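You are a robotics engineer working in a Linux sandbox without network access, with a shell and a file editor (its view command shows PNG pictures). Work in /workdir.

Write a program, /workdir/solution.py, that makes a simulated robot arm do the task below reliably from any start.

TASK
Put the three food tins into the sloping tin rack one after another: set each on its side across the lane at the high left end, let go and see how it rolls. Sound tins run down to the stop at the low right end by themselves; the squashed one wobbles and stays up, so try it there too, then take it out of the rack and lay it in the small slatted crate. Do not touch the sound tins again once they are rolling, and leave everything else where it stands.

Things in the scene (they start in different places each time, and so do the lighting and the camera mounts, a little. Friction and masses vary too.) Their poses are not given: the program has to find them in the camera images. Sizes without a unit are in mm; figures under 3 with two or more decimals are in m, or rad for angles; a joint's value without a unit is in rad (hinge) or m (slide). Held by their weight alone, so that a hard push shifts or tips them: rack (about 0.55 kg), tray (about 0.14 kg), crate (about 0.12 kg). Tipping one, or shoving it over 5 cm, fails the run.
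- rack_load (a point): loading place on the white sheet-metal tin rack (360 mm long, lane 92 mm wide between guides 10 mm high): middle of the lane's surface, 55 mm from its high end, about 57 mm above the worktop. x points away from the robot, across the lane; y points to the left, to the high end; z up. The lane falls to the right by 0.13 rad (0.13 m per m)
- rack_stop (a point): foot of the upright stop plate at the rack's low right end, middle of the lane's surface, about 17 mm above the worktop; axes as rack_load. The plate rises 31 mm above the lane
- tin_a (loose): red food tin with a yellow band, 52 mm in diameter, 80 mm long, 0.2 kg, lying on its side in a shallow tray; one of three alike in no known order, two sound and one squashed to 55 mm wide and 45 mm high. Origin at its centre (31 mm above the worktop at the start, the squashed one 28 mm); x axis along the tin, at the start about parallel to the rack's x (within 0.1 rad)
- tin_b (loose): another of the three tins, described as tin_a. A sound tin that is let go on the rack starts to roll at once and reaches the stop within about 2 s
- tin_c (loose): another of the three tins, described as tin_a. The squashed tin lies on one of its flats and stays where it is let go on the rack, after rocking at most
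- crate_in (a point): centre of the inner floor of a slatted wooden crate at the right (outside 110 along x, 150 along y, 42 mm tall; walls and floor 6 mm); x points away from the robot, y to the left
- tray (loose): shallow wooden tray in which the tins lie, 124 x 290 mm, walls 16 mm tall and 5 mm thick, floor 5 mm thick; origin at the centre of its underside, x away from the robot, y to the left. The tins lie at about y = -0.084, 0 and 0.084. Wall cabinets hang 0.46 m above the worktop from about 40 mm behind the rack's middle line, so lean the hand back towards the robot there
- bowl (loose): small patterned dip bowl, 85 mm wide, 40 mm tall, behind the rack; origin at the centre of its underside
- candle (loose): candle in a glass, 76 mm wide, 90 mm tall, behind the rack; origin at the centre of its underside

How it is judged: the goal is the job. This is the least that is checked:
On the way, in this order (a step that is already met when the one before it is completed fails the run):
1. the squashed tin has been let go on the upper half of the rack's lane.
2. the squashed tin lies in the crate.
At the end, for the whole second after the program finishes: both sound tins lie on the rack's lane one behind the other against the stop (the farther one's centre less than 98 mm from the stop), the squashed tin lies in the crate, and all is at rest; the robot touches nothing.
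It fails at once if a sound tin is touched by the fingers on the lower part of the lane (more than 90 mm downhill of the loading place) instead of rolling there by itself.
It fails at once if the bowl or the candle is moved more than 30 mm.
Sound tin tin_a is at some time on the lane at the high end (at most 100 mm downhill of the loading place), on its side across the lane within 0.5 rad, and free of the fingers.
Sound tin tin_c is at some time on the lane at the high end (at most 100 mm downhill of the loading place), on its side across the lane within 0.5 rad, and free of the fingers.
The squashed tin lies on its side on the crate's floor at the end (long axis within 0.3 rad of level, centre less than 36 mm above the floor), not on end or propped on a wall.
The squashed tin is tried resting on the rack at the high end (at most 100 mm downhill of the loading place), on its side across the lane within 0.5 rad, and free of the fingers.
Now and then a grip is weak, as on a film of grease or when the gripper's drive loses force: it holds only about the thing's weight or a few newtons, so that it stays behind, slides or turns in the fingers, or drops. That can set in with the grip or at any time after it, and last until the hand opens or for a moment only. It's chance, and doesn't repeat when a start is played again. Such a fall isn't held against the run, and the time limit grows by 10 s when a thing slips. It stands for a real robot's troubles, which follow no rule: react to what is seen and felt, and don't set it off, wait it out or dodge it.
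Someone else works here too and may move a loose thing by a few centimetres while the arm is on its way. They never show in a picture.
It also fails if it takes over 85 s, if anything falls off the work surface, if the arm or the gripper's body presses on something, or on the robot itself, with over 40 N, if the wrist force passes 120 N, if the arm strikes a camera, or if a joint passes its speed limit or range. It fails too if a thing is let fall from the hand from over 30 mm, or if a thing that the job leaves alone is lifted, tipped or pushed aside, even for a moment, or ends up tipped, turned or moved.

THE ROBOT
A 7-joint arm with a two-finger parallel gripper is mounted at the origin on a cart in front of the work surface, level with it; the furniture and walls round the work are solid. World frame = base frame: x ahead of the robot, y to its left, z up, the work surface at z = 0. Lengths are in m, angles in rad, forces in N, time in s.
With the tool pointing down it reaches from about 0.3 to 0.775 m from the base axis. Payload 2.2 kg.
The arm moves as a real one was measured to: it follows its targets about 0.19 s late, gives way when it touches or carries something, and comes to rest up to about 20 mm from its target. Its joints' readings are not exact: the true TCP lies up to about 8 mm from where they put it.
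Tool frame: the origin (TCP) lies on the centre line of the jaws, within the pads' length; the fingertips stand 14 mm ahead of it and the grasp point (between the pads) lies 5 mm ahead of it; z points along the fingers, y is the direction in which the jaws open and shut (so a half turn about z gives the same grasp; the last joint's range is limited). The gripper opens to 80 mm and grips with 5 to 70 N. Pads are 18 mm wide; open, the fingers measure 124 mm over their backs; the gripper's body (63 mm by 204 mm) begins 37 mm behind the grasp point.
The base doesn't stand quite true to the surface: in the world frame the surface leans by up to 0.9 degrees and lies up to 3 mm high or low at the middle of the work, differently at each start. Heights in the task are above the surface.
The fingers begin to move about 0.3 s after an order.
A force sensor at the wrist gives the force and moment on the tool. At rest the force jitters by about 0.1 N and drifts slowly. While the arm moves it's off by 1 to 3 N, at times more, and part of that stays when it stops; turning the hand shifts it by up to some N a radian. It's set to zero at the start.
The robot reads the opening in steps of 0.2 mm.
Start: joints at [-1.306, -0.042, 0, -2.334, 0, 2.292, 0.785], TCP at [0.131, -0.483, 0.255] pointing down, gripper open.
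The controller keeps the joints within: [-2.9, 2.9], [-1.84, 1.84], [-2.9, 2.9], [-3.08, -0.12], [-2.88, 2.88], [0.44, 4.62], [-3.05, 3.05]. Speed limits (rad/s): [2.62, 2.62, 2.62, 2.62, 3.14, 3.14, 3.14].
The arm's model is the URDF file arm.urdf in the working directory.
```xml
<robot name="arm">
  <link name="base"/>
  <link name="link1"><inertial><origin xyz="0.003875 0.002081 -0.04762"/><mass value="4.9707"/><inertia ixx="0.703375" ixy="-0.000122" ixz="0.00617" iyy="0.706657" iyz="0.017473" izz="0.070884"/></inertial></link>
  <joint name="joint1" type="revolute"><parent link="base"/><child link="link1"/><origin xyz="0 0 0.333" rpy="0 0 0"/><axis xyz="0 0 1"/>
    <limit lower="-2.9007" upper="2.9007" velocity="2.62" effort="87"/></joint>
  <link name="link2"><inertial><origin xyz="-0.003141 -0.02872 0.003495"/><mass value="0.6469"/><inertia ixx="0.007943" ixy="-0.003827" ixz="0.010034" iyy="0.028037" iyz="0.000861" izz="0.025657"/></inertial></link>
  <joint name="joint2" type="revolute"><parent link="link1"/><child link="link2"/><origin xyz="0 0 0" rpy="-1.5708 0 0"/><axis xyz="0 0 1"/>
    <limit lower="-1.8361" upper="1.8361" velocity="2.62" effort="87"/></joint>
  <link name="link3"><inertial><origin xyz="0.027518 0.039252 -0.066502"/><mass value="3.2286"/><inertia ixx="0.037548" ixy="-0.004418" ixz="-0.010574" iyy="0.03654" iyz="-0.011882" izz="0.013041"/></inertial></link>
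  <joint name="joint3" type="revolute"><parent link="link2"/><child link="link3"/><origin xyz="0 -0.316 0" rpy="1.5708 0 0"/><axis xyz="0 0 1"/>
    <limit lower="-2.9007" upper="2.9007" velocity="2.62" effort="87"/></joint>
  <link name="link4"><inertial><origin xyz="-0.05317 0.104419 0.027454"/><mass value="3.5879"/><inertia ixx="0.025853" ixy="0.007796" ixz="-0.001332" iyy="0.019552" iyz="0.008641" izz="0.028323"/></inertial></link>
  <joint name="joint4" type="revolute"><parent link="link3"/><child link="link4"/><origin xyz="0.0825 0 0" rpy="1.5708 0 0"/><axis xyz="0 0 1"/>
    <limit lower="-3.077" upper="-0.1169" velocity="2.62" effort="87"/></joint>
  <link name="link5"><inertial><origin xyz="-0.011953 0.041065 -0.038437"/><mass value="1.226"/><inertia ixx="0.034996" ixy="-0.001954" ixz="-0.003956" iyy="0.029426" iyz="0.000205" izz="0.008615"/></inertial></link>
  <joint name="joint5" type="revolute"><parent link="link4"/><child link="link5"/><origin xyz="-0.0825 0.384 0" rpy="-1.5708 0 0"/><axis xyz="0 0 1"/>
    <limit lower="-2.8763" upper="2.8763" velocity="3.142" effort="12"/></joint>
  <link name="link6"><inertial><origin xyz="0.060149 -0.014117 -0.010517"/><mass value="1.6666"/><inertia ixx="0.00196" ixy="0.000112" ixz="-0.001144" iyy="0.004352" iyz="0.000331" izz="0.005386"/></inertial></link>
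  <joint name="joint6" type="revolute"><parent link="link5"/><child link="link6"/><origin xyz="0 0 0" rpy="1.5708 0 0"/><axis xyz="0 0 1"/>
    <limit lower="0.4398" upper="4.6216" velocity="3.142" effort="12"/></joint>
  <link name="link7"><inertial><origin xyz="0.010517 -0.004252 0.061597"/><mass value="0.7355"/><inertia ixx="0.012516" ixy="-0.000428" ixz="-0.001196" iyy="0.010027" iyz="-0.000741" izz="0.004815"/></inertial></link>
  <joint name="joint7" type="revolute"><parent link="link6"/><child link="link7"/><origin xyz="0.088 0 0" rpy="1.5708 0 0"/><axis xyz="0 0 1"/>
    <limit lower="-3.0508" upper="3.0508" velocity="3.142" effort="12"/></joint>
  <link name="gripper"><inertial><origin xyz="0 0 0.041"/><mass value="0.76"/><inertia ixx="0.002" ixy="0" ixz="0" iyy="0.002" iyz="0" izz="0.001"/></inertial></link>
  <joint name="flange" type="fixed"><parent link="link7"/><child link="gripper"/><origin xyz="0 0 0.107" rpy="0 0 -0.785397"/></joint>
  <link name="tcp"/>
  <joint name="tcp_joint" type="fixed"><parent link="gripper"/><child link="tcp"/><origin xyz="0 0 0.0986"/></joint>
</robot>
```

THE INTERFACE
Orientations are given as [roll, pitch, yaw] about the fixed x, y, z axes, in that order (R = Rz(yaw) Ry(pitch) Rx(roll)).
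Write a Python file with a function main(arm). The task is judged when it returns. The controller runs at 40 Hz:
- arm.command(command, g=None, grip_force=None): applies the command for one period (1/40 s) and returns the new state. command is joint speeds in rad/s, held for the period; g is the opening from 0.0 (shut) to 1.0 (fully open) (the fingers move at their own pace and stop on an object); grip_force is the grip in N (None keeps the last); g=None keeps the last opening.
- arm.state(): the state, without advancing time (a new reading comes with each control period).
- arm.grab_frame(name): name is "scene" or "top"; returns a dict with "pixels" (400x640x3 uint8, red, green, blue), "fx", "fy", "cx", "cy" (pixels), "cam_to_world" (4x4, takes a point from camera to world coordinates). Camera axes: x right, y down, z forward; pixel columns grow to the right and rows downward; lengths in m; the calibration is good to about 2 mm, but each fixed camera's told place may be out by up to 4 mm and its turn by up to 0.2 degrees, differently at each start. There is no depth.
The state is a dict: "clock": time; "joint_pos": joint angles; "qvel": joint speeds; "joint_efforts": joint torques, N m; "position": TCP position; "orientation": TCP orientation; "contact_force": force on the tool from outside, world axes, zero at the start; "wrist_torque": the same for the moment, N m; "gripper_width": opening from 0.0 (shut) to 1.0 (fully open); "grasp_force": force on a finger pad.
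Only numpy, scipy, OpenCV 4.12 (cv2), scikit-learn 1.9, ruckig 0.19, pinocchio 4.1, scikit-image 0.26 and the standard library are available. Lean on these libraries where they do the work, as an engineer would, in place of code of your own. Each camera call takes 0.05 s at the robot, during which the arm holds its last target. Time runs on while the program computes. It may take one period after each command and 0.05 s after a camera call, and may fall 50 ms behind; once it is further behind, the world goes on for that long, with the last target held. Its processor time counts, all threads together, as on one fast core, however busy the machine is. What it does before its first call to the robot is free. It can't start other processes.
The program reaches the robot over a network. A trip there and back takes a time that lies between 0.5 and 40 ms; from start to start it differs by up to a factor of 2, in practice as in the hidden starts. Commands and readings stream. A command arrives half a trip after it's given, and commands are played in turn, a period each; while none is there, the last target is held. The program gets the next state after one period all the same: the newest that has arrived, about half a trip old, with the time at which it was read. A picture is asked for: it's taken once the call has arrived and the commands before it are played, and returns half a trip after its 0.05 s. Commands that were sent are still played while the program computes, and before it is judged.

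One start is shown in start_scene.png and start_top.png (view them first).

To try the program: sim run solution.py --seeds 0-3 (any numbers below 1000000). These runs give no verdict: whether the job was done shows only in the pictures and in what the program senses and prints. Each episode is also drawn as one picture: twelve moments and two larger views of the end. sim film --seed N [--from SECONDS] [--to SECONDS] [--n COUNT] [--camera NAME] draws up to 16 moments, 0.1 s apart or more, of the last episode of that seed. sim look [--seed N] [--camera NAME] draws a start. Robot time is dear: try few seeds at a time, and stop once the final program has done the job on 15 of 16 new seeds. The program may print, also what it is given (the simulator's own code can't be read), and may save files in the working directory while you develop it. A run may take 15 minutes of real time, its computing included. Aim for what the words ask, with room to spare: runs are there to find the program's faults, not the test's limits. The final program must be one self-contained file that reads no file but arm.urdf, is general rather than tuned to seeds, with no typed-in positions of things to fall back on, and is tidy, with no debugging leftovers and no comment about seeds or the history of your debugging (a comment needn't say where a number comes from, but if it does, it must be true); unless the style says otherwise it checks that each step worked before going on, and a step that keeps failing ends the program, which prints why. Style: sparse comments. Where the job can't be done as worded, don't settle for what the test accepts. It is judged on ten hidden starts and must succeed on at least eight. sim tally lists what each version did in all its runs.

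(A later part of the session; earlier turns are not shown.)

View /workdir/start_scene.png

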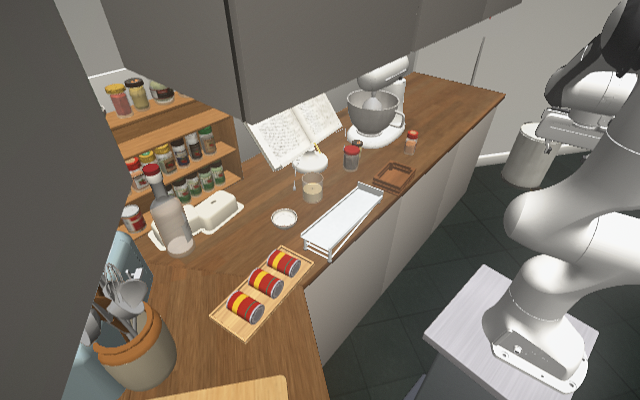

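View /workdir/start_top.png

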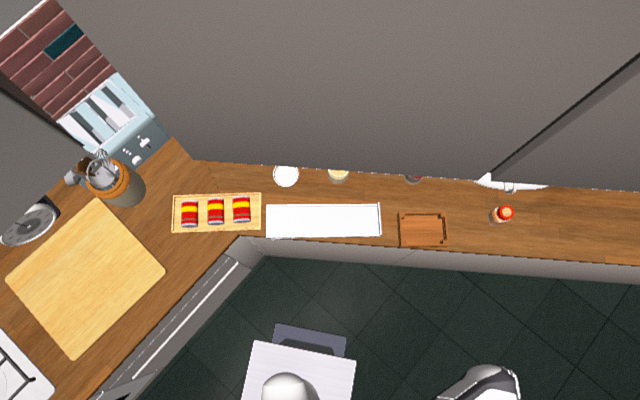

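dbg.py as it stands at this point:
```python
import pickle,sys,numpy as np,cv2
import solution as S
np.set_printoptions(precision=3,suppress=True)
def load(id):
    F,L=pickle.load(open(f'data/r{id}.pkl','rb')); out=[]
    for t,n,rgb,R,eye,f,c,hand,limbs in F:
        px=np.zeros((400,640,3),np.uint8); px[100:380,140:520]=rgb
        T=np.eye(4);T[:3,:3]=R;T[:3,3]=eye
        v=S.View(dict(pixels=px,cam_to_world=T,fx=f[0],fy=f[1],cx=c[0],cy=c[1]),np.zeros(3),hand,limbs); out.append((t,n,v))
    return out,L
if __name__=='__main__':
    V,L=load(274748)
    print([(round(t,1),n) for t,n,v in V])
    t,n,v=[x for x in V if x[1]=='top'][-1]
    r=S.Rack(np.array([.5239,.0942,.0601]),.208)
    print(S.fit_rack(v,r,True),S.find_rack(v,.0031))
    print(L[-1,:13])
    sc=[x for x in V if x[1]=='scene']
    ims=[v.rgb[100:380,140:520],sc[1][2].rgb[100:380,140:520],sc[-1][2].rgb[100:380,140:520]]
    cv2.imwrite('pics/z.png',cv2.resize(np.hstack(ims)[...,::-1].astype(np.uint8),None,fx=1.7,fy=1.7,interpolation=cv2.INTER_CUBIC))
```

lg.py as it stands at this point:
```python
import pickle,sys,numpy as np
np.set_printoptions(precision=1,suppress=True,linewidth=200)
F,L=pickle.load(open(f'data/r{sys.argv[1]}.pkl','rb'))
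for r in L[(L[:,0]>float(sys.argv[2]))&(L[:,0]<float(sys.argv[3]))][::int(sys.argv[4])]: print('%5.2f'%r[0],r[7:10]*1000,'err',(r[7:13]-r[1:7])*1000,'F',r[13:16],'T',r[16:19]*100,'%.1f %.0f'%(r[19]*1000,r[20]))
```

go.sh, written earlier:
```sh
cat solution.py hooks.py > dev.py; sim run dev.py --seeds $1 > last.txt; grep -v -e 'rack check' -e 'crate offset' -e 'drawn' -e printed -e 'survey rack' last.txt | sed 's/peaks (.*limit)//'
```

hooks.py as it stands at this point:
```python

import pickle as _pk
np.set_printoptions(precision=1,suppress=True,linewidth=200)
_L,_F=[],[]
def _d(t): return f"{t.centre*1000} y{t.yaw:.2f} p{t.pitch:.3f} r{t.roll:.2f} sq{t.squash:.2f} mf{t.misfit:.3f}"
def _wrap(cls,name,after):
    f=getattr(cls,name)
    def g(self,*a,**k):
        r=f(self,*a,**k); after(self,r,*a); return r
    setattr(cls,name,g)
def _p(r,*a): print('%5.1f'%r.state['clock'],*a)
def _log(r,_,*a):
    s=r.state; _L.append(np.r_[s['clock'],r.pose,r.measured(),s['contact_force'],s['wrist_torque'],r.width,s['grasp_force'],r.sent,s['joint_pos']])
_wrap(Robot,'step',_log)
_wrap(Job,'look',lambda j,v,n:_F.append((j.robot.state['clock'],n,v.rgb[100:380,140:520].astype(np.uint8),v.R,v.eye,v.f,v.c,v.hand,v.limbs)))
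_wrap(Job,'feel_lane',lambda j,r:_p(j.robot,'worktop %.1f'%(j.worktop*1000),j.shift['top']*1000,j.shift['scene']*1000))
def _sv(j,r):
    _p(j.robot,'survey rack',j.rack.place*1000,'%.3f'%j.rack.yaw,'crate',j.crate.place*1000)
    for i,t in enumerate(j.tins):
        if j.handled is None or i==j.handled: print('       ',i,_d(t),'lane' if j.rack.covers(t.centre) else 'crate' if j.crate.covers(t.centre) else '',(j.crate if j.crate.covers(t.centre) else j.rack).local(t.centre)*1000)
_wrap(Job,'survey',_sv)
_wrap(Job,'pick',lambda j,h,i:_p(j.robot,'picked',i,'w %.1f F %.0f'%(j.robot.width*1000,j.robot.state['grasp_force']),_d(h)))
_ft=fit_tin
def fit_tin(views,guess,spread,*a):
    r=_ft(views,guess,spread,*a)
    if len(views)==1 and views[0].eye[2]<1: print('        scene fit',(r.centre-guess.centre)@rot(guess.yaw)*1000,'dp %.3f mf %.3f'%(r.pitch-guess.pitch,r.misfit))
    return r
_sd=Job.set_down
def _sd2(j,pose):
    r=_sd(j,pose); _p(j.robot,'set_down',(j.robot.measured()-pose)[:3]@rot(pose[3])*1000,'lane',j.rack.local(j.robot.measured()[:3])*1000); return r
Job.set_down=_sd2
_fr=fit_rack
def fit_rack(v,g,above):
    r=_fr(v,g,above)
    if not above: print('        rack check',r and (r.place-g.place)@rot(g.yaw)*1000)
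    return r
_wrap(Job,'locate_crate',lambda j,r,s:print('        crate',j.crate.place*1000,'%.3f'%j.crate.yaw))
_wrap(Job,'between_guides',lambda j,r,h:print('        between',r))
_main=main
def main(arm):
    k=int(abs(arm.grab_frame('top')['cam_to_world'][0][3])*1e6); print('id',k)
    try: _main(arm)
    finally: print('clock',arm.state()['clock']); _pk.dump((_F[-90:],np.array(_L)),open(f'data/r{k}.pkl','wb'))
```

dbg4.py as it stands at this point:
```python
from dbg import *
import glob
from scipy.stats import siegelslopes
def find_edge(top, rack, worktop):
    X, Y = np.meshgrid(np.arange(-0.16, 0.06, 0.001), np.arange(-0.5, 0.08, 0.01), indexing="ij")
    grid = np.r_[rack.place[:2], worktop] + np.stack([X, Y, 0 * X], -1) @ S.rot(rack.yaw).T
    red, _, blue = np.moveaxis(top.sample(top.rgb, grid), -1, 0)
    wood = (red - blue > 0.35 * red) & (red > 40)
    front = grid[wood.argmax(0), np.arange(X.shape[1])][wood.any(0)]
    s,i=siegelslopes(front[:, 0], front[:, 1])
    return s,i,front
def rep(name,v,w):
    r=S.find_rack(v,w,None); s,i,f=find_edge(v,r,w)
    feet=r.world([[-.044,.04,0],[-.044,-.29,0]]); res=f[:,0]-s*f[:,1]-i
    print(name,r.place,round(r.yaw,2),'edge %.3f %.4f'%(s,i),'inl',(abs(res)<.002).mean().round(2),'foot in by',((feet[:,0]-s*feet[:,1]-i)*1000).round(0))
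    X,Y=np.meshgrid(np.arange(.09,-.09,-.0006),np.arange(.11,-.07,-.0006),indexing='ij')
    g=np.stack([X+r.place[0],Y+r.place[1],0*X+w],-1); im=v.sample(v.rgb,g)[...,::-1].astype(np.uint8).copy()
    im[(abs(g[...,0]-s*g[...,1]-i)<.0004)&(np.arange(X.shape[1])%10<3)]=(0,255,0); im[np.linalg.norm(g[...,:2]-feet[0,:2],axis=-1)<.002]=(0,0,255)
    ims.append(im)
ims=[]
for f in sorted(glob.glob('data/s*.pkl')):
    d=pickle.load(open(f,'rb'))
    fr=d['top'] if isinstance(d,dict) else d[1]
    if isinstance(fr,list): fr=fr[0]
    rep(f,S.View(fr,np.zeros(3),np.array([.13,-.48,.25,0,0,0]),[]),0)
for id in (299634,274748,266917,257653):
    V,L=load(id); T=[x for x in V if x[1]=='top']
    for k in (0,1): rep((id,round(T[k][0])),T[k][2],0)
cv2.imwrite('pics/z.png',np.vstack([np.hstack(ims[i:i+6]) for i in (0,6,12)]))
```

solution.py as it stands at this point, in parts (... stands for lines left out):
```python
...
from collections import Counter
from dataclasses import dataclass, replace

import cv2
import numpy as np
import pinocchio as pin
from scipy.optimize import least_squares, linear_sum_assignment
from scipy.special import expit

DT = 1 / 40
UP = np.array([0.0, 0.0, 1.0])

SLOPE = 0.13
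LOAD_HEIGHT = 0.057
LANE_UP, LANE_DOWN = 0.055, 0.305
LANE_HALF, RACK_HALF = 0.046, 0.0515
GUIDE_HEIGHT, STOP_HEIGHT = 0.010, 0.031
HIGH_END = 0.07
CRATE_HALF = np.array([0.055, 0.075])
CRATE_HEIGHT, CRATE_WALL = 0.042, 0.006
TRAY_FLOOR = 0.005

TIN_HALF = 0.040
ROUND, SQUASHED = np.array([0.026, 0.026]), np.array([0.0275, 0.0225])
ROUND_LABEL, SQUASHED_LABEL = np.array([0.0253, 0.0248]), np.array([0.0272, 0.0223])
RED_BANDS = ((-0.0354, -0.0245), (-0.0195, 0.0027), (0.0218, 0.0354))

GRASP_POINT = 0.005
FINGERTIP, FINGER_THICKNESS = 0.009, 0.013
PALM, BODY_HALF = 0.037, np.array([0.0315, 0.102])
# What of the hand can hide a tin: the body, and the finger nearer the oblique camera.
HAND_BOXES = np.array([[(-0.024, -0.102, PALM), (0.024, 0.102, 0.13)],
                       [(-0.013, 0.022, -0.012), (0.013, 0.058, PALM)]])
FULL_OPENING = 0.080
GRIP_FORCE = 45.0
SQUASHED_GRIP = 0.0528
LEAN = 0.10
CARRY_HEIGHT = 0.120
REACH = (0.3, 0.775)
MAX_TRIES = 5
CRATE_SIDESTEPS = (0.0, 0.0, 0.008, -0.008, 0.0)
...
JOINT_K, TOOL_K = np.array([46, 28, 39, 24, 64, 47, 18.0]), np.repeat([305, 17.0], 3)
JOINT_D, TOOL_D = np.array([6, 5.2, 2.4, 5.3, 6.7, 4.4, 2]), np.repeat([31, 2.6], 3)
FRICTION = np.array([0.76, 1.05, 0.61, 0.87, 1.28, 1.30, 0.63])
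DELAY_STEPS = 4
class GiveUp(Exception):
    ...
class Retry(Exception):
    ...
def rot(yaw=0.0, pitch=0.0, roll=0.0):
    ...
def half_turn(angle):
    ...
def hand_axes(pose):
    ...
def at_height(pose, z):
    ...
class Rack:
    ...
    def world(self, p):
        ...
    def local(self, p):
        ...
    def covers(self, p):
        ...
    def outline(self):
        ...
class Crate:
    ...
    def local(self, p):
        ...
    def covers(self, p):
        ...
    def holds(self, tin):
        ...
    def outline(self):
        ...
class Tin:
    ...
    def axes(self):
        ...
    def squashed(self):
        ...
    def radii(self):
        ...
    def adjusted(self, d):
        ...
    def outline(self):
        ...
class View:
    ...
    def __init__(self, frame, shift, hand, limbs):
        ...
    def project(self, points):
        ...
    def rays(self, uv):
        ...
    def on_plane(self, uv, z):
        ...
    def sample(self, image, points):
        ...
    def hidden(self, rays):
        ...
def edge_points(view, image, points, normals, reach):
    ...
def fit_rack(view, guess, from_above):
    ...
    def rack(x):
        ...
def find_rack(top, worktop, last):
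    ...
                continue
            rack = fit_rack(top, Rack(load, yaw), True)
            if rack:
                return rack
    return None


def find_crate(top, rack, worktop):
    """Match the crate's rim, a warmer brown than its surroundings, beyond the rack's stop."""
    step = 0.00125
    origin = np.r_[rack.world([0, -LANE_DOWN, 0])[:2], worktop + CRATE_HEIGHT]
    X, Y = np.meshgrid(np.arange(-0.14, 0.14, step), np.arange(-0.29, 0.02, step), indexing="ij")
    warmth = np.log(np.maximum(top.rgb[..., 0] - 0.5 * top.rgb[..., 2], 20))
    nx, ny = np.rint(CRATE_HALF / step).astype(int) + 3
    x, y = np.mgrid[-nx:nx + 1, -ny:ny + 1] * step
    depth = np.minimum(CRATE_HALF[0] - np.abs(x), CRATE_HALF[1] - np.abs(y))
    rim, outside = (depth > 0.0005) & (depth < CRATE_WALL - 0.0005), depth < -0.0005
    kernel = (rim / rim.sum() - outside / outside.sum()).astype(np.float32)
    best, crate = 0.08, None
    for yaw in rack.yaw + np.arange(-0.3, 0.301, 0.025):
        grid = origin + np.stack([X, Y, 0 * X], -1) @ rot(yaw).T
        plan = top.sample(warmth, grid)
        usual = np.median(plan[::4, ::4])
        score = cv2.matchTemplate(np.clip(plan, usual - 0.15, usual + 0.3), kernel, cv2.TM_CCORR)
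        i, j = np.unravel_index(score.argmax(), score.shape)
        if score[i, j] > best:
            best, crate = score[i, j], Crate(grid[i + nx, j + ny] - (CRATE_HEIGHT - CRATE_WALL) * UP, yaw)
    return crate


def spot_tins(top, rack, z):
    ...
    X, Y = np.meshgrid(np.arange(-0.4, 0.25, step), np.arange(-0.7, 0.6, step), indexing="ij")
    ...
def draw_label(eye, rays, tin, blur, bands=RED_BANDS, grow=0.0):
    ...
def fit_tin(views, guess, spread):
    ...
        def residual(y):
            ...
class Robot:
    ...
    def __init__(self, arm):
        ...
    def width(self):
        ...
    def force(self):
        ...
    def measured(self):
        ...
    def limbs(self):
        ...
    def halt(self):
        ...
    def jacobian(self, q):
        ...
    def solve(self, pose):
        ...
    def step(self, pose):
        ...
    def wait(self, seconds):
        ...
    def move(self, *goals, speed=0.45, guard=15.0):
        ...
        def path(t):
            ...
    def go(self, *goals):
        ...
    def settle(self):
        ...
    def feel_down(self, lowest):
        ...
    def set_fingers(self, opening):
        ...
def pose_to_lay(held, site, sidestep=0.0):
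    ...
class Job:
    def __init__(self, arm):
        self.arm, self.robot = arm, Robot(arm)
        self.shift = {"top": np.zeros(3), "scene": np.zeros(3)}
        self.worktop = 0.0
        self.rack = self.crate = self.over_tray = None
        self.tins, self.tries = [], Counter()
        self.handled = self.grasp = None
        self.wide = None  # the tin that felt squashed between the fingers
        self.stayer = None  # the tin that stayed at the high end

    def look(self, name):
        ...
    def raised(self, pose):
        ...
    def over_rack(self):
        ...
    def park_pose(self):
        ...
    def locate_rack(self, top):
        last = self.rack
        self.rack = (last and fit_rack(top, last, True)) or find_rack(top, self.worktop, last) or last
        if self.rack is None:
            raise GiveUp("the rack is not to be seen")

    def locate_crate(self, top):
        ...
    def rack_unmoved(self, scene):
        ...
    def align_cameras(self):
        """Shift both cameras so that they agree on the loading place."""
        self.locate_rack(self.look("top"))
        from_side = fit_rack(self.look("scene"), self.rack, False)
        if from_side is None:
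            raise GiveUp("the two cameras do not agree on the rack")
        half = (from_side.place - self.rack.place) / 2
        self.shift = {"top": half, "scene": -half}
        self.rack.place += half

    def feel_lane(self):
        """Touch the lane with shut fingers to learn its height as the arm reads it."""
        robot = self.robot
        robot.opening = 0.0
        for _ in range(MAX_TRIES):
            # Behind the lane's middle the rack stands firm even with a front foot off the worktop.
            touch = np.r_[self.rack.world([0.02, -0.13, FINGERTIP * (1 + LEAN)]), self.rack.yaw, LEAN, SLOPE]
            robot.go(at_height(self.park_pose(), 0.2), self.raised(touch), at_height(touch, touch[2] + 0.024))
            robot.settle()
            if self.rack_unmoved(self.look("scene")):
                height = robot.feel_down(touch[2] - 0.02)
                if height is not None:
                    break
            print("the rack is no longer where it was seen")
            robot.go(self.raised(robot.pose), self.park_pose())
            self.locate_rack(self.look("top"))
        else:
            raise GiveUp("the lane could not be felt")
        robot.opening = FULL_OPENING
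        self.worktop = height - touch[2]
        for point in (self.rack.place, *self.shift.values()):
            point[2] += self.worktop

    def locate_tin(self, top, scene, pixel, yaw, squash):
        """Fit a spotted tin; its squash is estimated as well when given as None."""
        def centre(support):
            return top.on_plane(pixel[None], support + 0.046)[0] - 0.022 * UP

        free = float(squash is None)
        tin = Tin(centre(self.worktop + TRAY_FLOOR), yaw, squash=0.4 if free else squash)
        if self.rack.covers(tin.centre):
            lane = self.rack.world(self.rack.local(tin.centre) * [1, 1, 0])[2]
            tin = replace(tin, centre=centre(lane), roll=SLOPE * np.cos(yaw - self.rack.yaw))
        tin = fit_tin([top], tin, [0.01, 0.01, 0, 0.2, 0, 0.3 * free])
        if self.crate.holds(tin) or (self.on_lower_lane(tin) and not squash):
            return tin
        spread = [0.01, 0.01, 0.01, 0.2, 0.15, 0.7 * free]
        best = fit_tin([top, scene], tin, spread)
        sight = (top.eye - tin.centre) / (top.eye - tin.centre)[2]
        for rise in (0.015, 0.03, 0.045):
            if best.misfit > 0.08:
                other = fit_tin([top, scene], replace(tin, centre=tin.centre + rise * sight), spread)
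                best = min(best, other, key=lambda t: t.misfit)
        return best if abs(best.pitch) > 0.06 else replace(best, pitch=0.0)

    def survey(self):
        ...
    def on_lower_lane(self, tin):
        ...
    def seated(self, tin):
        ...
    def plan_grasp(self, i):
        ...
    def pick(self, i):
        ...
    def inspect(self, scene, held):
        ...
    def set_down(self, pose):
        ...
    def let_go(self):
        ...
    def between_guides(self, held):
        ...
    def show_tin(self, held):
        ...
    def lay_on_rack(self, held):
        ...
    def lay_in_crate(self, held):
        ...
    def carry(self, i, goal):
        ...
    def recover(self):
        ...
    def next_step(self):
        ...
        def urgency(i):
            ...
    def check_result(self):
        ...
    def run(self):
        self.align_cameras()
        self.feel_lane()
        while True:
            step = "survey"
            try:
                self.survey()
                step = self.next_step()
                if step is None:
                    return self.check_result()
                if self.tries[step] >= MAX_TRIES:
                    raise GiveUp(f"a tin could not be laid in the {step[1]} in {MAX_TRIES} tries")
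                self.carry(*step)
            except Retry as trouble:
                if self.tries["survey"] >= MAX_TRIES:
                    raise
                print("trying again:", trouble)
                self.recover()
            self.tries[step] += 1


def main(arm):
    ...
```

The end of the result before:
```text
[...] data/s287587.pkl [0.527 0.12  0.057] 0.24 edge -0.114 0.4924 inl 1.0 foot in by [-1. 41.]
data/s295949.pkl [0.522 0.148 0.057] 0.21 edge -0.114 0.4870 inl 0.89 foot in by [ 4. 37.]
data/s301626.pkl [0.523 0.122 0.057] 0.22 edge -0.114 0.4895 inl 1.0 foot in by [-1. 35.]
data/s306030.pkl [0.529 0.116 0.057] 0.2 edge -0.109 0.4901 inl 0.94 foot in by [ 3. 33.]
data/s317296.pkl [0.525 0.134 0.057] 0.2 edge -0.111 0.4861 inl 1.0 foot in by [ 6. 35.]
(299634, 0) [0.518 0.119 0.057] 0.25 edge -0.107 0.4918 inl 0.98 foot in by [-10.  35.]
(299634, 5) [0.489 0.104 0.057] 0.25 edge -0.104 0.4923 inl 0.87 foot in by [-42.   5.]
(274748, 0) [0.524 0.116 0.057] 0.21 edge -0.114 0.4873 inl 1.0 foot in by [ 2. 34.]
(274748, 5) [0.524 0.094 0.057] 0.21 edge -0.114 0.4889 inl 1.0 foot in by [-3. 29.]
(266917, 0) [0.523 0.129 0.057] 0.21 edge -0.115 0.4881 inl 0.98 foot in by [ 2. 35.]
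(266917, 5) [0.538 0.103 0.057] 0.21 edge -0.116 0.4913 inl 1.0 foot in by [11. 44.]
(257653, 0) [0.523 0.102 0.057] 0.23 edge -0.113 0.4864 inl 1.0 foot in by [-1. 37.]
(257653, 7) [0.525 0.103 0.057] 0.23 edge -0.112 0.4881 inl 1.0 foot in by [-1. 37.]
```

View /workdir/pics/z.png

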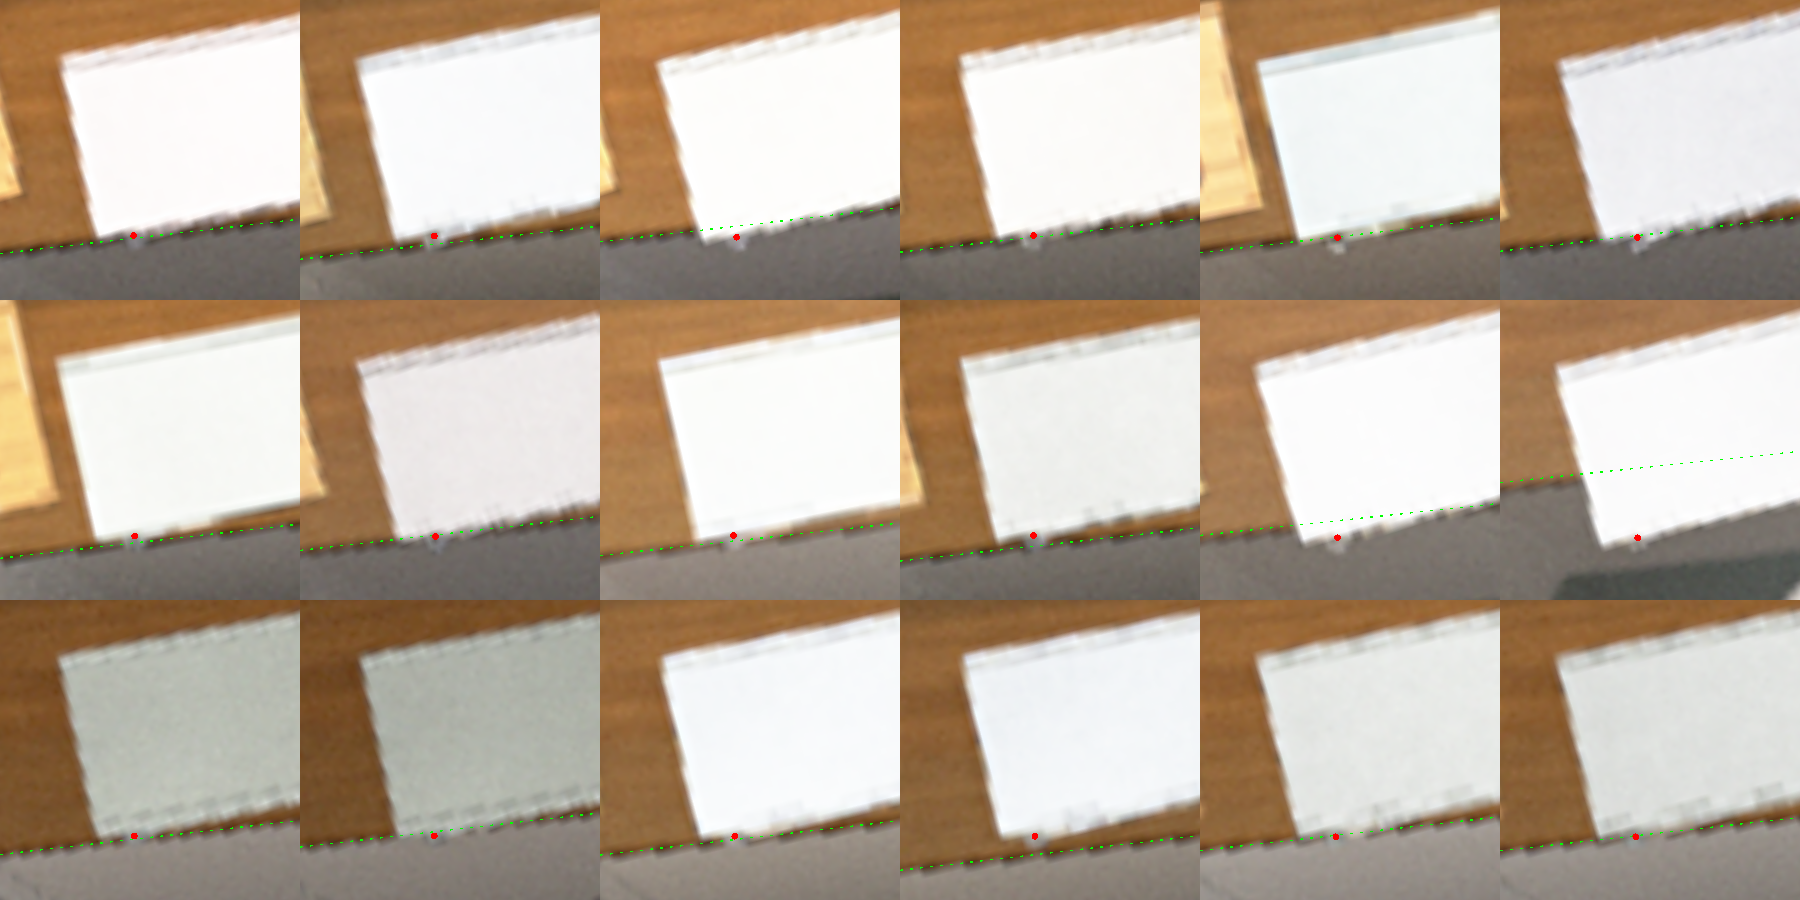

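```bash
cd /workdir && cp solution.py v17.py && python3 - <<'E'
s=open('solution.py').read()
def rep(a,b,n=1):
    global s
    assert s.count(a)==n,(a,s.count(a))
    s=s.replace(a,b)
rep("from scipy.special import expit\n","from scipy.special import expit\nfrom scipy.stats import siegelslopes\n")
rep("""HIGH_END = 0.07
""","""HIGH_END = 0.07
FRONT_FOOT, SAFE_OVERHANG, LONGEST_PUSH = (-0.044, 0.040), 0.008, 0.036
""")
rep("FINGERTIP, FINGER_THICKNESS = 0.009, 0.013","FINGERTIP, FINGER_THICKNESS, PAD_HALF = 0.009, 0.013, 0.009")
rep("""def find_crate(""",'''def rack_overhang(top, rack, worktop):
    """How far the front foot at the rack's high end stands out beyond the wooden worktop's edge."""
    x, y = np.arange(-0.16, 0.06, 0.001), np.arange(-0.5, 0.08, 0.01)
    X, Y = np.meshgrid(x, y, indexing="ij")
    grid = np.r_[rack.place[:2], worktop] + np.stack([X, Y, 0 * X], -1) @ rot(rack.yaw).T
    red, _, blue = np.moveaxis(top.sample(top.rgb, grid), -1, 0)
    wood = (blue < 0.62 * red) & (red > 40)
    slope, offset = siegelslopes(x[wood.argmax(0)], y)
    return offset + slope * FRONT_FOOT[1] - FRONT_FOOT[0]


def find_crate(''')
rep("        self.worktop = 0.0\n","        self.worktop = self.overhang = 0.0\n")
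rep("""            raise GiveUp("the rack is not to be seen")
""","""            raise GiveUp("the rack is not to be seen")
        self.overhang = rack_overhang(top, self.rack, self.worktop)
""")
rep("""    def locate_tin(""",'''    def must_push_rack(self):
        """On three feet the rack would tip under a tin."""
        in_the_way = any(self.rack.covers(tin.centre) and not self.on_lower_lane(tin) for tin in self.tins)
        return self.overhang > SAFE_OVERHANG and not in_the_way

    def push_rack(self):
        """Slide the high end back until its front foot is on the worktop."""
        def pose(travel):
            return np.r_[self.rack.world([travel - RACK_HALF - PAD_HALF, 0.02, 0]), self.rack.yaw, LEAN, SLOPE]

        print(f"a foot of the rack stands {1000 * self.overhang:.0f} mm over the edge: pushing it back")
        robot, travel = self.robot, min(self.overhang, LONGEST_PUSH)
        robot.opening = 0.0
        robot.go(self.raised(pose(-0.015)), pose(-0.015))
        robot.move(pose(travel), speed=0.05, guard=10)
        robot.wait(0.3)
        clear = robot.pose + pose(-0.02) - pose(0)
        robot.go(clear, self.raised(clear))
        robot.opening = FULL_OPENING

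    def locate_tin(''')
rep("""                self.locate_rack(self.look("top"))
                confirmed""","""                self.locate_rack(self.look("top"))
                if self.overhang > 2 * SAFE_OVERHANG:
                    raise Retry("the rack stands too far over the edge to be loaded")
                confirmed""")
rep("""                step = self.next_step()
                if step is None:
                    return self.check_result()
                if self.tries[step] >= MAX_TRIES:
                    raise GiveUp(f"a tin could not be laid in the {step[1]} in {MAX_TRIES} tries")
                self.carry(*step)
""","""                step = "push" if self.must_push_rack() else self.next_step()
                if step is None:
                    return self.check_result()
                if self.tries[step] >= MAX_TRIES:
                    what = "pushing the rack back" if step == "push" else f"laying a tin in the {step[1]}"
                    raise GiveUp(f"{what} failed {MAX_TRIES} times")
                if step == "push":
                    self.push_rack()
                else:
                    self.carry(*step)
""")
open('solution.py','w').write(s)
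h=open('hooks.py').read()
h=h.replace("_main=main","_wrap(Job,'locate_rack',lambda j,r,s:print('        overhang %.1f'%(j.overhang*1000),j.rack.place*1000,'%.3f'%j.rack.yaw))\n_main=main")
open('hooks.py','w').write(h)
E
awk 'length>120' solution.py; sh go.sh 306,3 | grep -v -e 'scene fit' -e '  crate'
```

```text
seed 306: ran (74.06 s, 0.56 s of it while the program computed)
  : {'wrist_N': 6.34, 'joint_speed': 0.56}; upsets: ['rack was moved 31 mm at 1.8 s']
    id 299634
            overhang 9.2 [518.2 119.1  57. ] 0.245
    the rack is no longer where it was seen
            overhang -116.0 [489.2 104.4  57. ] 0.247
      8.9 worktop 4.6 [-0.2 -3.2  4.6] [0.2 3.2 4.6]
            overhang -116.0 [489.4 104.4  61.6] 0.247
            0 [512.7 376.5  37.8] y0.29 p0.000 r0.00 sq-0.16 mf0.033  [ 89.2 252.8 -57. ]
            1 [489.4 455.9  35.8] y0.30 p0.000 r0.00 sq0.90 mf0.034  [ 86.  334.6 -69.7]
            2 [535.7 292.6  36.2] y0.39 p0.000 r0.00 sq-0.36 mf0.032  [ 90.9 166.4 -47.4]
     16.5 picked 1 w 54.4 F 45 [ 0.1  0.  -3.6] y0.00 p0.099 r0.00 sq1.00 mf0.034
    the rack seems to have moved
            overhang -116.0 [489.5 104.3  61.6] 0.248
     24.5 set_down [ 0.5 -0.2 -1. ] lane [ 0.5 -0.3 24.8]
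            overhang -116.0 [473.4 102.3  61.6] 0.267
            1 [465.1  96.8  75.4] y0.23 p-0.201 r0.13 sq1.00 mf0.029 lane [-9.4 -1.3 14.1]
    this tin stays at the high end: it is the squashed one
     31.3 picked 1 w 54.4 F 45 [-1.4 -0.  -3.7] y0.00 p0.100 r0.00 sq1.00 mf0.029
     37.6 set_down [ 0.5 -0.4 -3.2] lane [   7.  -411.8   25.6]
            overhang -116.0 [473.5 102.3  61.6] 0.268
            1 [ 588.8 -292.4   33.6] y0.16 p0.000 r0.00 sq1.00 mf0.033 crate [ 0.1 -0.  23. ]
     46.2 picked 2 w 51.2 F 45 [-0.   0.  -1.6] y-0.00 p0.099 r-0.00 sq0.00 mf0.033
    the rack seems to have moved
            overhang -116.0 [473.4 102.1  61.6] 0.269
     54.3 set_down [ 0.2  0.1 -7.7] lane [-1.  -0.9 19.1]
            overhang -116.0 [486.8  98.7  61.6] 0.233
            2 [ 548.2 -170.8   49.6] y0.23 p0.000 r0.13 sq0.00 mf0.029 lane [  -2.6 -275.7   24. ]
     62.3 picked 0 w 51.0 F 45 [ 0.2  0.  -1.6] y0.00 p0.099 r0.00 sq0.00 mf0.033
    the rack seems to have moved
            overhang -116.0 [486.9  98.6  61.6] 0.234
     70.2 set_down [ 0.1 -0.1 -1.8] lane [-0.1 -0.3 24.5]
            overhang -78.5 [487.   96.1  61.6] 0.235
            0 [ 542.6 -122.7   56.6] y0.23 p0.000 r0.13 sq0.00 mf0.049 lane [   3.2 -224.6   24.3]
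    done: two tins at the stop, the squashed one in the crate
    clock 72.7583
seed 3: ran (63.58 s, 0.55 s of it while the program computed)
  : {'wrist_N': 6.23, 'joint_speed': 0.54}; upsets: ['rack was moved 25 mm at 1.8 s']
    id 283923
            overhang 5.9 [516.9 112.5  57. ] 0.235
    the rack is no longer where it was seen
            overhang 7.0 [504.5 136.1  57. ] 0.234
      9.2 worktop -0.3 [ 0.2  2.3 -0.3] [-0.2 -2.3 -0.3]
            overhang -0.1 [504.8 136.2  56.7] 0.234
            0 [492.  451.6  29.1] y0.29 p0.000 r0.00 sq0.84 mf0.027  [ 60.7 303.6 -67.5]
            1 [538.1 286.9  30.9] y0.42 p0.000 r0.00 sq-0.46 mf0.027  [ 67.4 134.3 -43.6]
            2 [516.2 368.7  31.8] y0.30 p0.000 r0.00 sq-0.32 mf0.026  [ 65.  218.4 -53.7]
     16.6 picked 0 w 54.6 F 45 [-0.1  0.  -3.7] y0.00 p0.099 r0.00 sq1.00 mf0.027
     21.5 set_down [ 0.4 -0.1 -1.2] lane [-0.9 -0.2 25. ]
            overhang 6.5 [496.9 135.6  56.7] 0.251
            0 [492.  131.3  75.1] y0.24 p-0.107 r0.13 sq1.00 mf0.028 lane [-5.9 -0.5 18.6]
    this tin stays at the high end: it is the squashed one
     28.3 picked 0 w 54.4 F 45 [-0.8 -0.  -3.8] y0.00 p0.099 r-0.00 sq1.00 mf0.028
     34.4 set_down [ 0.3 -0.6  2.5] lane [ -30.6 -455.1   38. ]
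            overhang -1.7 [503.2 136.   56.7] 0.239
            0 [ 581.4 -311.1   28.7] y0.15 p0.000 r0.00 sq1.00 mf0.026 crate [ 2.9  2.1 23. ]
     43.2 picked 2 w 51.0 F 45 [ 0.2  0.  -1.6] y0.00 p0.099 r0.00 sq0.00 mf0.029
     47.5 set_down [ 0.5 -0.2 -1.4] lane [-1.1 -0.4 26.2]
            overhang 4.0 [505.3 131.1  56.7] 0.239
            2 [ 572.6 -136.8   44.9] y0.24 p0.000 r0.13 sq0.00 mf0.032 lane [   1.8 -275.4   24.1]
     55.0 picked 1 w 51.2 F 45 [-0.6  0.  -2.1] y0.00 p0.099 r0.18 sq0.00 mf0.030
     59.7 set_down [ 0.1 -0.1 -1.4] lane [-0.5  0.1 26.7]
            overhang 4.0 [505.8 128.2  56.7] 0.240
            1 [562.5 -92.   51.2] y0.21 p0.000 r0.13 sq0.00 mf0.063 lane [   2.7 -226.1   24. ]
    done: two tins at the stop, the squashed one in the crate
    clock 62.2833
2 run
```

```bash
cd /workdir && python3 - <<'E'
s=open('solution.py').read()
def rep(a,b,n=1):
    global s
    assert s.count(a)==n,(a,s.count(a))
    s=s.replace(a,b)
rep("x, y = np.arange(-0.16, 0.06, 0.001), np.arange(-0.5, 0.08, 0.01)","x, y = np.arange(-0.16, 0.04, 0.001), np.arange(-0.55, 0.12, 0.005)")
rep("""    slope, offset = siegelslopes(x[wood.argmax(0)], y)
""","""    seen = wood.any(0)
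    if seen.sum() < 20:
        return 0.0
    slope, offset = siegelslopes(x[wood.argmax(0)][seen], y[seen])
""")
open('solution.py','w').write(s)
E
cat > dbg5.py <<'E'
from dbg import *
import glob,time
for f in sorted(glob.glob('data/s*.pkl')):
    d=pickle.load(open(f,'rb'))
    fr=d['top'] if isinstance(d,dict) else d[1]
    if isinstance(fr,list): fr=fr[0]
    v=S.View(fr,np.zeros(3),np.array([.13,-.48,.25,0,0,0]),[]); r=S.find_rack(v,0,None)
    t=time.time(); o=S.rack_overhang(v,r,0); print(round(o*1000,1),'(%.0f ms)'%((time.time()-t)*1000),end=' ')
for id,w in ((299634,.0046),(283923,0),(274748,.003),(266917,.006),(257653,.002)):
    V,L=load(id); r=None; print('\n',id,end=': ')
    for t,n,v in V:
        if n=='top':
            z=w if t>6.5 else 0
            if r: r.place[2]=z+.057
            r=(r and S.fit_rack(v,r,True)) or S.find_rack(v,z,r) or r
            print('%.0fs %.1f |'%(t,1000*S.rack_overhang(v,r,z)),end=' ')
E
python3 dbg5.py
```

```text
-1.5 (2 ms) -5.0 (3 ms) 6.8 (2 ms) -0.9 (2 ms) 1.3 (2 ms) 1.6 (2 ms) -3.9 (2 ms) 1.2 (2 ms) -3.2 (2 ms) -6.2 (2 ms) 
 299634: 0s 11.1 | 5s 39.9 | 10s 39.6 | 11s 39.6 | 21s 38.8 | 27s 55.8 | 27s 55.7 | 33s 57.9 | 41s 56.5 | 41s 56.4 | 50s 56.7 | 56s 43.0 | 57s 43.1 | 66s 42.1 | 72s 45.7 | 73s 43.7 | 
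 283923: 0s 6.8 | 5s 16.8 | 11s 16.6 | 11s 16.8 | 24s 24.8 | 24s 24.7 | 30s 25.4 | 38s 18.5 | 38s 18.5 | 50s 17.0 | 50s 17.0 | 62s 16.7 | 62s 16.7 | 
 274748: 0s -1.8 | 5s 2.8 | 10s 2.3 | 11s 2.5 | 24s 2.6 | 24s 2.6 | 30s 2.6 | 35s 2.6 | 43s 2.3 | 43s 2.4 | 55s 2.0 | 55s 2.0 | 68s 1.5 | 68s 1.5 | 
 266917: 0s -2.4 | 5s -11.0 | 10s -11.7 | 11s -11.8 | 23s -11.8 | 24s -11.7 | 29s -11.8 | 37s -11.8 | 37s -11.8 | 49s -12.8 | 49s -12.9 | 61s -13.0 | 62s -13.1 | 
 257653: 0s 1.3 | 7s 1.0 | 7s 1.0 | 19s 1.2 | 19s 1.2 | 33s 1.1 | 33s 1.1 | 46s 0.3 | 46s 0.2 | 59s -0.2 | 59s -0.4 |
```

```bash
cd /workdir && sh go.sh 306,3 | grep -v -e 'scene fit' -e '  crate'; python3 lg.py 299634 11.5 17.5 5
```

```text
seed 306: ran (69.38 s, 0.67 s of it while the program computed)
  : {'wrist_N': 6.34, 'joint_speed': 0.56}; upsets: ['rack was moved 31 mm at 1.8 s']
    id 299634
            overhang 11.1 [518.2 119.1  57. ] 0.245
    the rack is no longer where it was seen
            overhang 39.9 [489.2 104.4  57. ] 0.247
      8.9 worktop 4.6 [-0.2 -3.2  4.6] [0.2 3.2 4.6]
            overhang 39.6 [489.4 104.4  61.6] 0.247
            0 [512.7 376.5  37.8] y0.29 p0.000 r0.00 sq-0.16 mf0.033  [ 89.2 252.8 -57. ]
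            1 [489.4 455.9  35.8] y0.30 p0.000 r0.00 sq0.90 mf0.034  [ 86.  334.6 -69.7]
            2 [535.7 292.6  36.2] y0.39 p0.000 r0.00 sq-0.36 mf0.032  [ 90.9 166.4 -47.4]
    a foot of the rack stands 40 mm over the edge: pushing it back
            overhang 3.6 [521.3 108.5  61.6] 0.156
            0 [512.7 376.4  37.8] y0.29 p0.000 r0.00 sq-0.13 mf0.033  [ 33.2 260.7 -58. ]
            1 [489.4 456.   35.9] y0.30 p0.000 r0.00 sq0.91 mf0.034  [ 22.5 341.9 -70.6]
            2 [535.6 292.5  36.2] y0.39 p0.000 r0.00 sq-0.36 mf0.032  [ 42.8 174.8 -48.4]
     22.5 picked 1 w 54.4 F 45 [ 0.2  0.  -3.5] y-0.00 p0.099 r0.00 sq1.00 mf0.034
     27.2 set_down [ 0.7 -0.1 -0.5] lane [-0.  -0.1 25.2]
            overhang 4.2 [521.9 107.7  61.6] 0.151
            1 [521.6 103.7  84.5] y0.13 p0.000 r0.13 sq1.00 mf0.030 lane [-0.9 -0.9 23.3]
    this tin stays at the high end: it is the squashed one
     34.2 picked 1 w 54.4 F 45 [-0.4 -0.  -3.7] y0.00 p0.100 r-0.00 sq1.00 mf0.030
     40.1 set_down [ 0.6 -0.5 -3.5] lane [   5.1 -406.8   24.5]
            overhang 3.6 [522.  107.7  61.6] 0.150
            1 [ 587.7 -291.8   33.6] y0.17 p0.000 r0.00 sq1.00 mf0.031 crate [ 0.1  1.2 23. ]
     48.6 picked 2 w 51.0 F 45 [-0.1  0.  -1.6] y-0.00 p0.099 r0.00 sq0.00 mf0.034
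     53.1 set_down [ 0.9  0.1 -1.6] lane [-0.4 -0.2 25.3]
            overhang 2.9 [522.9 100.2  61.6] 0.151
            2 [ 567.6 -172.8   49.7] y0.15 p0.000 r0.13 sq0.00 mf0.028 lane [   3.1 -275.8   24.1]
     61.0 picked 0 w 51.0 F 45 [ 0.3  0.  -1.5] y0.00 p0.099 r0.00 sq0.00 mf0.033
     65.5 set_down [ 0.2 -0.1 -2.4] lane [-1.8 -0.4 24.7]
            overhang 3.0 [523.1  97.7  61.6] 0.152
            0 [ 554.6 -126.5   56.4] y0.15 p0.000 r0.13 sq0.00 mf0.059 lane [  -2.8 -225.1   24.3]
    done: two tins at the stop, the squashed one in the crate
    clock 68.0833
seed 3: ran (69.08 s, 0.68 s of it while the program computed)
  : {'wrist_N': 6.23, 'joint_speed': 0.54}; upsets: ['rack was moved 25 mm at 1.8 s']
    id 283923
            overhang 6.8 [516.9 112.5  57. ] 0.235
    the rack is no longer where it was seen
            overhang 16.8 [504.5 136.1  57. ] 0.234
      9.2 worktop -0.3 [ 0.2  2.3 -0.3] [-0.2 -2.3 -0.3]
            overhang 16.8 [504.8 136.2  56.7] 0.234
            0 [492.  451.6  29.1] y0.29 p0.000 r0.00 sq0.84 mf0.027  [ 60.7 303.6 -67.5]
            1 [538.1 286.9  30.9] y0.42 p0.000 r0.00 sq-0.46 mf0.027  [ 67.4 134.3 -43.6]
            2 [516.2 368.7  31.8] y0.30 p0.000 r0.00 sq-0.32 mf0.026  [ 65.  218.4 -53.7]
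    a foot of the rack stands 17 mm over the edge: pushing it back
            overhang 3.2 [516.8 137.   56.7] 0.199
            0 [492.  451.6  29.1] y0.30 p0.000 r0.00 sq0.85 mf0.027  [ 37.8 307.1 -68. ]
            1 [538.1 286.9  30.9] y0.42 p0.000 r0.00 sq-0.43 mf0.027  [ 50.4 138.2 -44. ]
            2 [516.2 368.7  31.7] y0.30 p0.000 r0.00 sq-0.30 mf0.026  [ 45.2 222.1 -54.2]
     21.8 picked 0 w 54.6 F 45 [-0.2  0.  -3.6] y0.00 p0.099 r0.00 sq1.00 mf0.027
     26.6 set_down [ 0.8 -0.2 -0.5] lane [-0.3 -0.3 25.7]
            overhang 3.7 [516.6 137.   56.7] 0.199
            0 [518.1 134.1  79.1] y0.20 p0.000 r0.13 sq1.00 mf0.030 lane [ 0.9 -0.2 22.7]
    this tin stays at the high end: it is the squashed one
     33.7 picked 0 w 54.4 F 45 [-0.4 -0.  -3.7] y0.00 p0.100 r-0.00 sq1.00 mf0.030
     39.8 set_down [ 0.6 -0.4  0.2] lane [ -27.1 -452.8   34.6]
            overhang 3.5 [516.8 137.   56.7] 0.199
            0 [ 580.8 -309.4   28.7] y0.17 p0.000 r0.00 sq1.00 mf0.024 crate [ 2.1  2.9 23. ]
     48.5 picked 2 w 51.0 F 45 [ 0.   0.  -1.6] y-0.00 p0.099 r0.00 sq0.00 mf0.029
     52.9 set_down [ 0.8 -0.1 -0.6] lane [-0.2 -0.2 27.1]
            overhang 3.0 [517.8 131.   56.7] 0.200
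            2 [ 574.3 -139.2   44.9] y0.19 p0.000 r0.13 sq0.00 mf0.031 lane [   1.6 -275.3   24.1]
     60.4 picked 1 w 51.2 F 45 [-0.6 -0.  -2.1] y-0.00 p0.100 r0.16 sq0.00 mf0.030
     65.2 set_down [ 0.8 -0.2 -1. ] lane [ 0.2  0.  27.1]
            overhang 2.8 [518.2 128.1  56.7] 0.201
            1 [566.3 -93.9  51.1] y0.17 p0.000 r0.13 sq0.00 mf0.062 lane [   2.7 -226.    23.9]
    done: two tins at the stop, the squashed one in the crate
    clock 67.7833
2 run
11.52 [391.9  70.5 138.5] err [ -6.9  -9.9   6.2  -3.2   3.1 -10.8] F [-0.2  0.1  0.9] T [-4.7  7.8  2.4] 52.1 0
11.64 [405.8  96.3 128.3] err [-2.4 -2.8  2.8 -2.7  1.9 -3.9] F [ 0.1 -0.4 -0.2] T [-4.3  5.1  2.5] 39.6 0
11.77 [411.9 107.3 119.5] err [ 0.6  2.3  6.9 -2.4 -2.7  2.2] F [-0.1  1.1  0.9] T [-5.   3.3  1.8] 27.1 0
11.89 [411.4 106.3 103.7] err [ 0.1  1.1 12.4 -2.1 -4.7  2.7] F [-0.7 -0.9  1.4] T [-17.2   9.7   1.6] 14.8 0
12.02 [410.1 103.6  81.3] err [-1.2 -1.6  9.4 -0.9  0.2 -0.5] F [-1.1 -1.2 -1.4] T [-23.1  13.2   3. ] 3.0 0
12.14 [410.1 104.3  63.9] err [-1.2 -0.9 -0.5  3.   3.2 -3.7] F [-0.9 -0.2 -1.2] T [-23.4  14.3   2.4] 0.5 0
12.27 [411.7 106.3  60.4] err [ 0.4  1.1 -3.8  6.2  3.5 -4. ] F [-0.5 -0.6 -0.9] T [-18.9   8.1   3.6] 0.5 0
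12.39 [413.4 106.1  63.8] err [ 1.6  0.8 -0.3  1.2  5.2 -3.2] F [-0.9  0.1  0.2] T [-18.1   9.4   2. ] 0.5 0
12.52 [413.6 105.3  66. ] err [ 0.7 -0.3  1.9 -2.   5.9 -0.3] F [-1.1 -0.5  0.8] T [-22.1  11.1   3.1] 0.5 0
12.64 [414.3 105.6  65.1] err [-0.9 -0.6  0.9 -0.3  2.4  1. ] F [-1.2 -0.8  0. ] T [-20.8  13.5   3.2] 0.5 0
12.77 [416.7 106.7  63.4] err [-1.8 -0.3 -0.8  0.9 -0.2 -0.4] F [-1.1 -0.4 -0.4] T [-19.5  13.5   2.7] 0.5 0
12.89 [420.8 108.1  62.5] err [-2.  -0.  -1.6  0.8 -1.  -1.3] F [-1.  -0.5 -0.1] T [-19.7  12.7   3.1] 0.5 0
13.02 [426.  109.3  62.8] err [-1.9 -0.1 -1.3  0.5 -0.7 -0.8] F [-1.1 -0.3 -0.3] T [-19.5  11.5   3.1] 0.5 0
13.14 [430.8 110.4  63.3] err [-2.7 -0.4 -0.9  0.8 -2.2  0.7] F [-2.  -0.4 -0.2] T [-19.1  32.7   8.2] 0.5 1
13.27 [435.1 111.6  63.3] err [-4.1 -0.6 -0.8  1.  -4.   1. ] F [-2.4 -0.4 -0.8] T [-20.   35.6   5.1] 0.5 1
13.39 [440.6 113.1  63.4] err [-4.1 -0.6 -0.8  0.3 -3.3  0.1] F [-2.  -0.6 -0.5] T [-18.7  34.8   5.2] 0.5 1
13.52 [446.7 114.6  63.4] err [-3.1 -0.3 -0.7  0.1 -2.1 -0.2] F [-2.  -0.1 -0.3] T [-17.6  33.4   5.6] 0.5 1
13.64 [452.2 115.8  63.5] err [-1.8 -0.2 -0.7  0.1 -1.4 -0. ] F [-1.5 -0.3 -1. ] T [-16.9  31.9   4.9] 0.5 0
13.77 [456.3 116.6  63.5] err [-0.9 -0.2 -0.6 -0.  -1.   0.1] F [-1.8 -0.1 -0.6] T [-17.5  31.6   4.6] 0.5 0
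13.89 [458.9 117.2  63.6] err [-0.4 -0.1 -0.6  0.  -0.8 -0. ] F [-1.9 -0.4 -0.8] T [-18.1  31.3   4.6] 0.5 0
14.02 [460.3 117.5  63.6] err [-0.2 -0.1 -0.6 -0.2 -0.6 -0.2] F [-1.7 -0.6 -1.2] T [-21.4  29.4   4.2] 0.5 0
14.14 [460.7 117.7  63.8] err [-0.   0.  -0.4  0.3 -0.  -0.5] F [-1.8 -0.7 -1.1] T [-23.9  29.    4.3] 0.5 0
14.27 [460.8 117.7  63.9] err [ 0.   0.  -0.2  0.3  0.3 -0.5] F [-1.9 -0.7 -1.1] T [-23.8  31.4   4.9] 0.5 0
14.39 [461.  117.8  64.3] err [ 0.3  0.1  0.2  0.3  1.2 -0.5] F [-1.7 -0.6 -0.9] T [-23.   29.2   3.7] 0.5 0
14.52 [461.  117.7  64.3] err [ 0.2  0.1  0.1  0.3  1.  -0.4] F [-1.7 -0.7 -0.9] T [-23.2  28.1   3.7] 0.5 0
14.64 [460.8 117.7  64.3] err [ 3.5  0.9  0.1  0.2  0.8 -0.4] F [-0.3 -0.3 -0.4] T [-15.3   4.2   2.2] 0.5 0
14.77 [453.9 115.4  64.6] err [ 7.2  1.3  0.4 -2.7  0.4 -0.6] F [ 0.3 -0.  -0.6] T [-17.6   3.3   1.1] 0.5 0
14.89 [441.2 112.   65.3] err [-0.2 -0.8 -3.2 -1.7  1.6 -0.5] F [-2.  -0.9 -1. ] T [-24.5  25.2   2.5] 0.5 0
15.02 [439.6 111.4  74.4] err [ -1.8  -1.4 -10.9   2.2   8.6  -2.3] F [-0.8 -1.2 -1.7] T [-24.8  16.6   2.6] 0.5 0
15.14 [443.4 112.6  96.7] err [  2.   -0.2 -10.7   0.1   8.6  -4.8] F [-0.7 -0.5 -0.2] T [-18.7   8.8   1.7] 0.5 0
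15.27 [444.  112.5 120.7] err [ 2.6 -0.2 -1.3 -3.6  3.5 -2.3] F [-0.7 -0.3  1.3] T [-17.7   7.7   1.7] 0.5 0
15.39 [441.8 112.  131.5] err [ 0.4 -0.8  6.9 -3.3  2.4  2.3] F [-0.5 -1.   1.7] T [-21.4   9.1   1.7] 0.5 0
15.52 [439.2 112.2 127.3] err [-1.9 -0.2  2.6 -2.  -2.4  2.7] F [-0.9 -0.6  0. ] T [-18.9  12.1   2.5] 0.5 0
15.64 [438.8 110.9 123.6] err [ 2.6  5.5 -3.1 -0.2 -1.4  5. ] F [ 0.2  0.7 -0.7] T [-11.7   0.5   1.2] 0.5 0
15.77 [432.4 100.1 126.9] err [ 9.4 13.8 -5.5  0.1  2.  12.3] F [ 0.8  0.4 -0.1] T [-2.3  8.3  2.3] 4.6 0
15.89 [416.8  73.8 136. ] err [14.1 16.6 -4.8 -1.7  6.3 15.3] F [-0.8  0.5 -0.9] T [-4.8  3.5  1.6] 16.2 0
16.02 [392.6  37.9 146.5] err [12.5 13.  -3.9 -5.8  5.2 13. ] F [-0.9 -0.2  0.2] T [-11.8  13.4   1. ] 28.4 0
16.14 [367.3   4.3 155.7] err [ 6.2  6.8 -2.6 -6.7  1.4  6.8] F [-1.3 -0.9  0.3] T [-16.3  22.    1.3] 41.0 0
16.27 [349.2 -17.6 162.8] err [-0.5  1.3 -0.4 -2.4 -0.1  0.5] F [-2.4 -2.6  0.9] T [-15.9  28.4   0.7] 53.3 0
16.39 [342.2 -25.7 166.8] err [-4.2 -2.   2.2  1.3  2.1 -3.7] F [-2.2 -1.   0.1] T [-11.7  25.7   1.7] 65.8 0
16.57 [344.3 -23.5 166. ] err [-2.   0.2  1.5 -0.2  0.4  0.1] F [-0.7 -0.7 -0.1] T [ 0.2 15.9  2.1] 79.2 0
16.69 [345.2 -22.4 163.4] err [-1.1  1.3 -1.2 -1.3 -4.   2.5] F [-1.  -0.2 -0.5] T [ 2.  15.9  2.2] 79.9 0
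17.07 [345.9 -24.8 163.2] err [-0.7 -1.9 -1.4 -2.5 -2.9 -0.4] F [-0.9 -0.7 -0.2] T [-6.  17.2  2.9] 80.1 0
17.19 [347.1 -22.5 165. ] err [-1.1 -4.7  0.8 -0.6  2.3 -1.2] F [-1.2 -1.4  0.4] T [-9.  15.7  2. ] 80.1 0
17.32 [348.6 -13.5 164.7] err [-3.2 -8.1  1.3  2.1  0.6 -0.3] F [-1.7 -1.3 -0.5] T [-10.1  19.2   1.8] 76.0 0
17.44 [352.8   3.6 163.7] err [ -5.3 -12.1   1.6   1.9  -1.5  -0. ] F [-0.7 -1.2 -0.5] T [-10.8  20.5   1.4] 71.7 0
```

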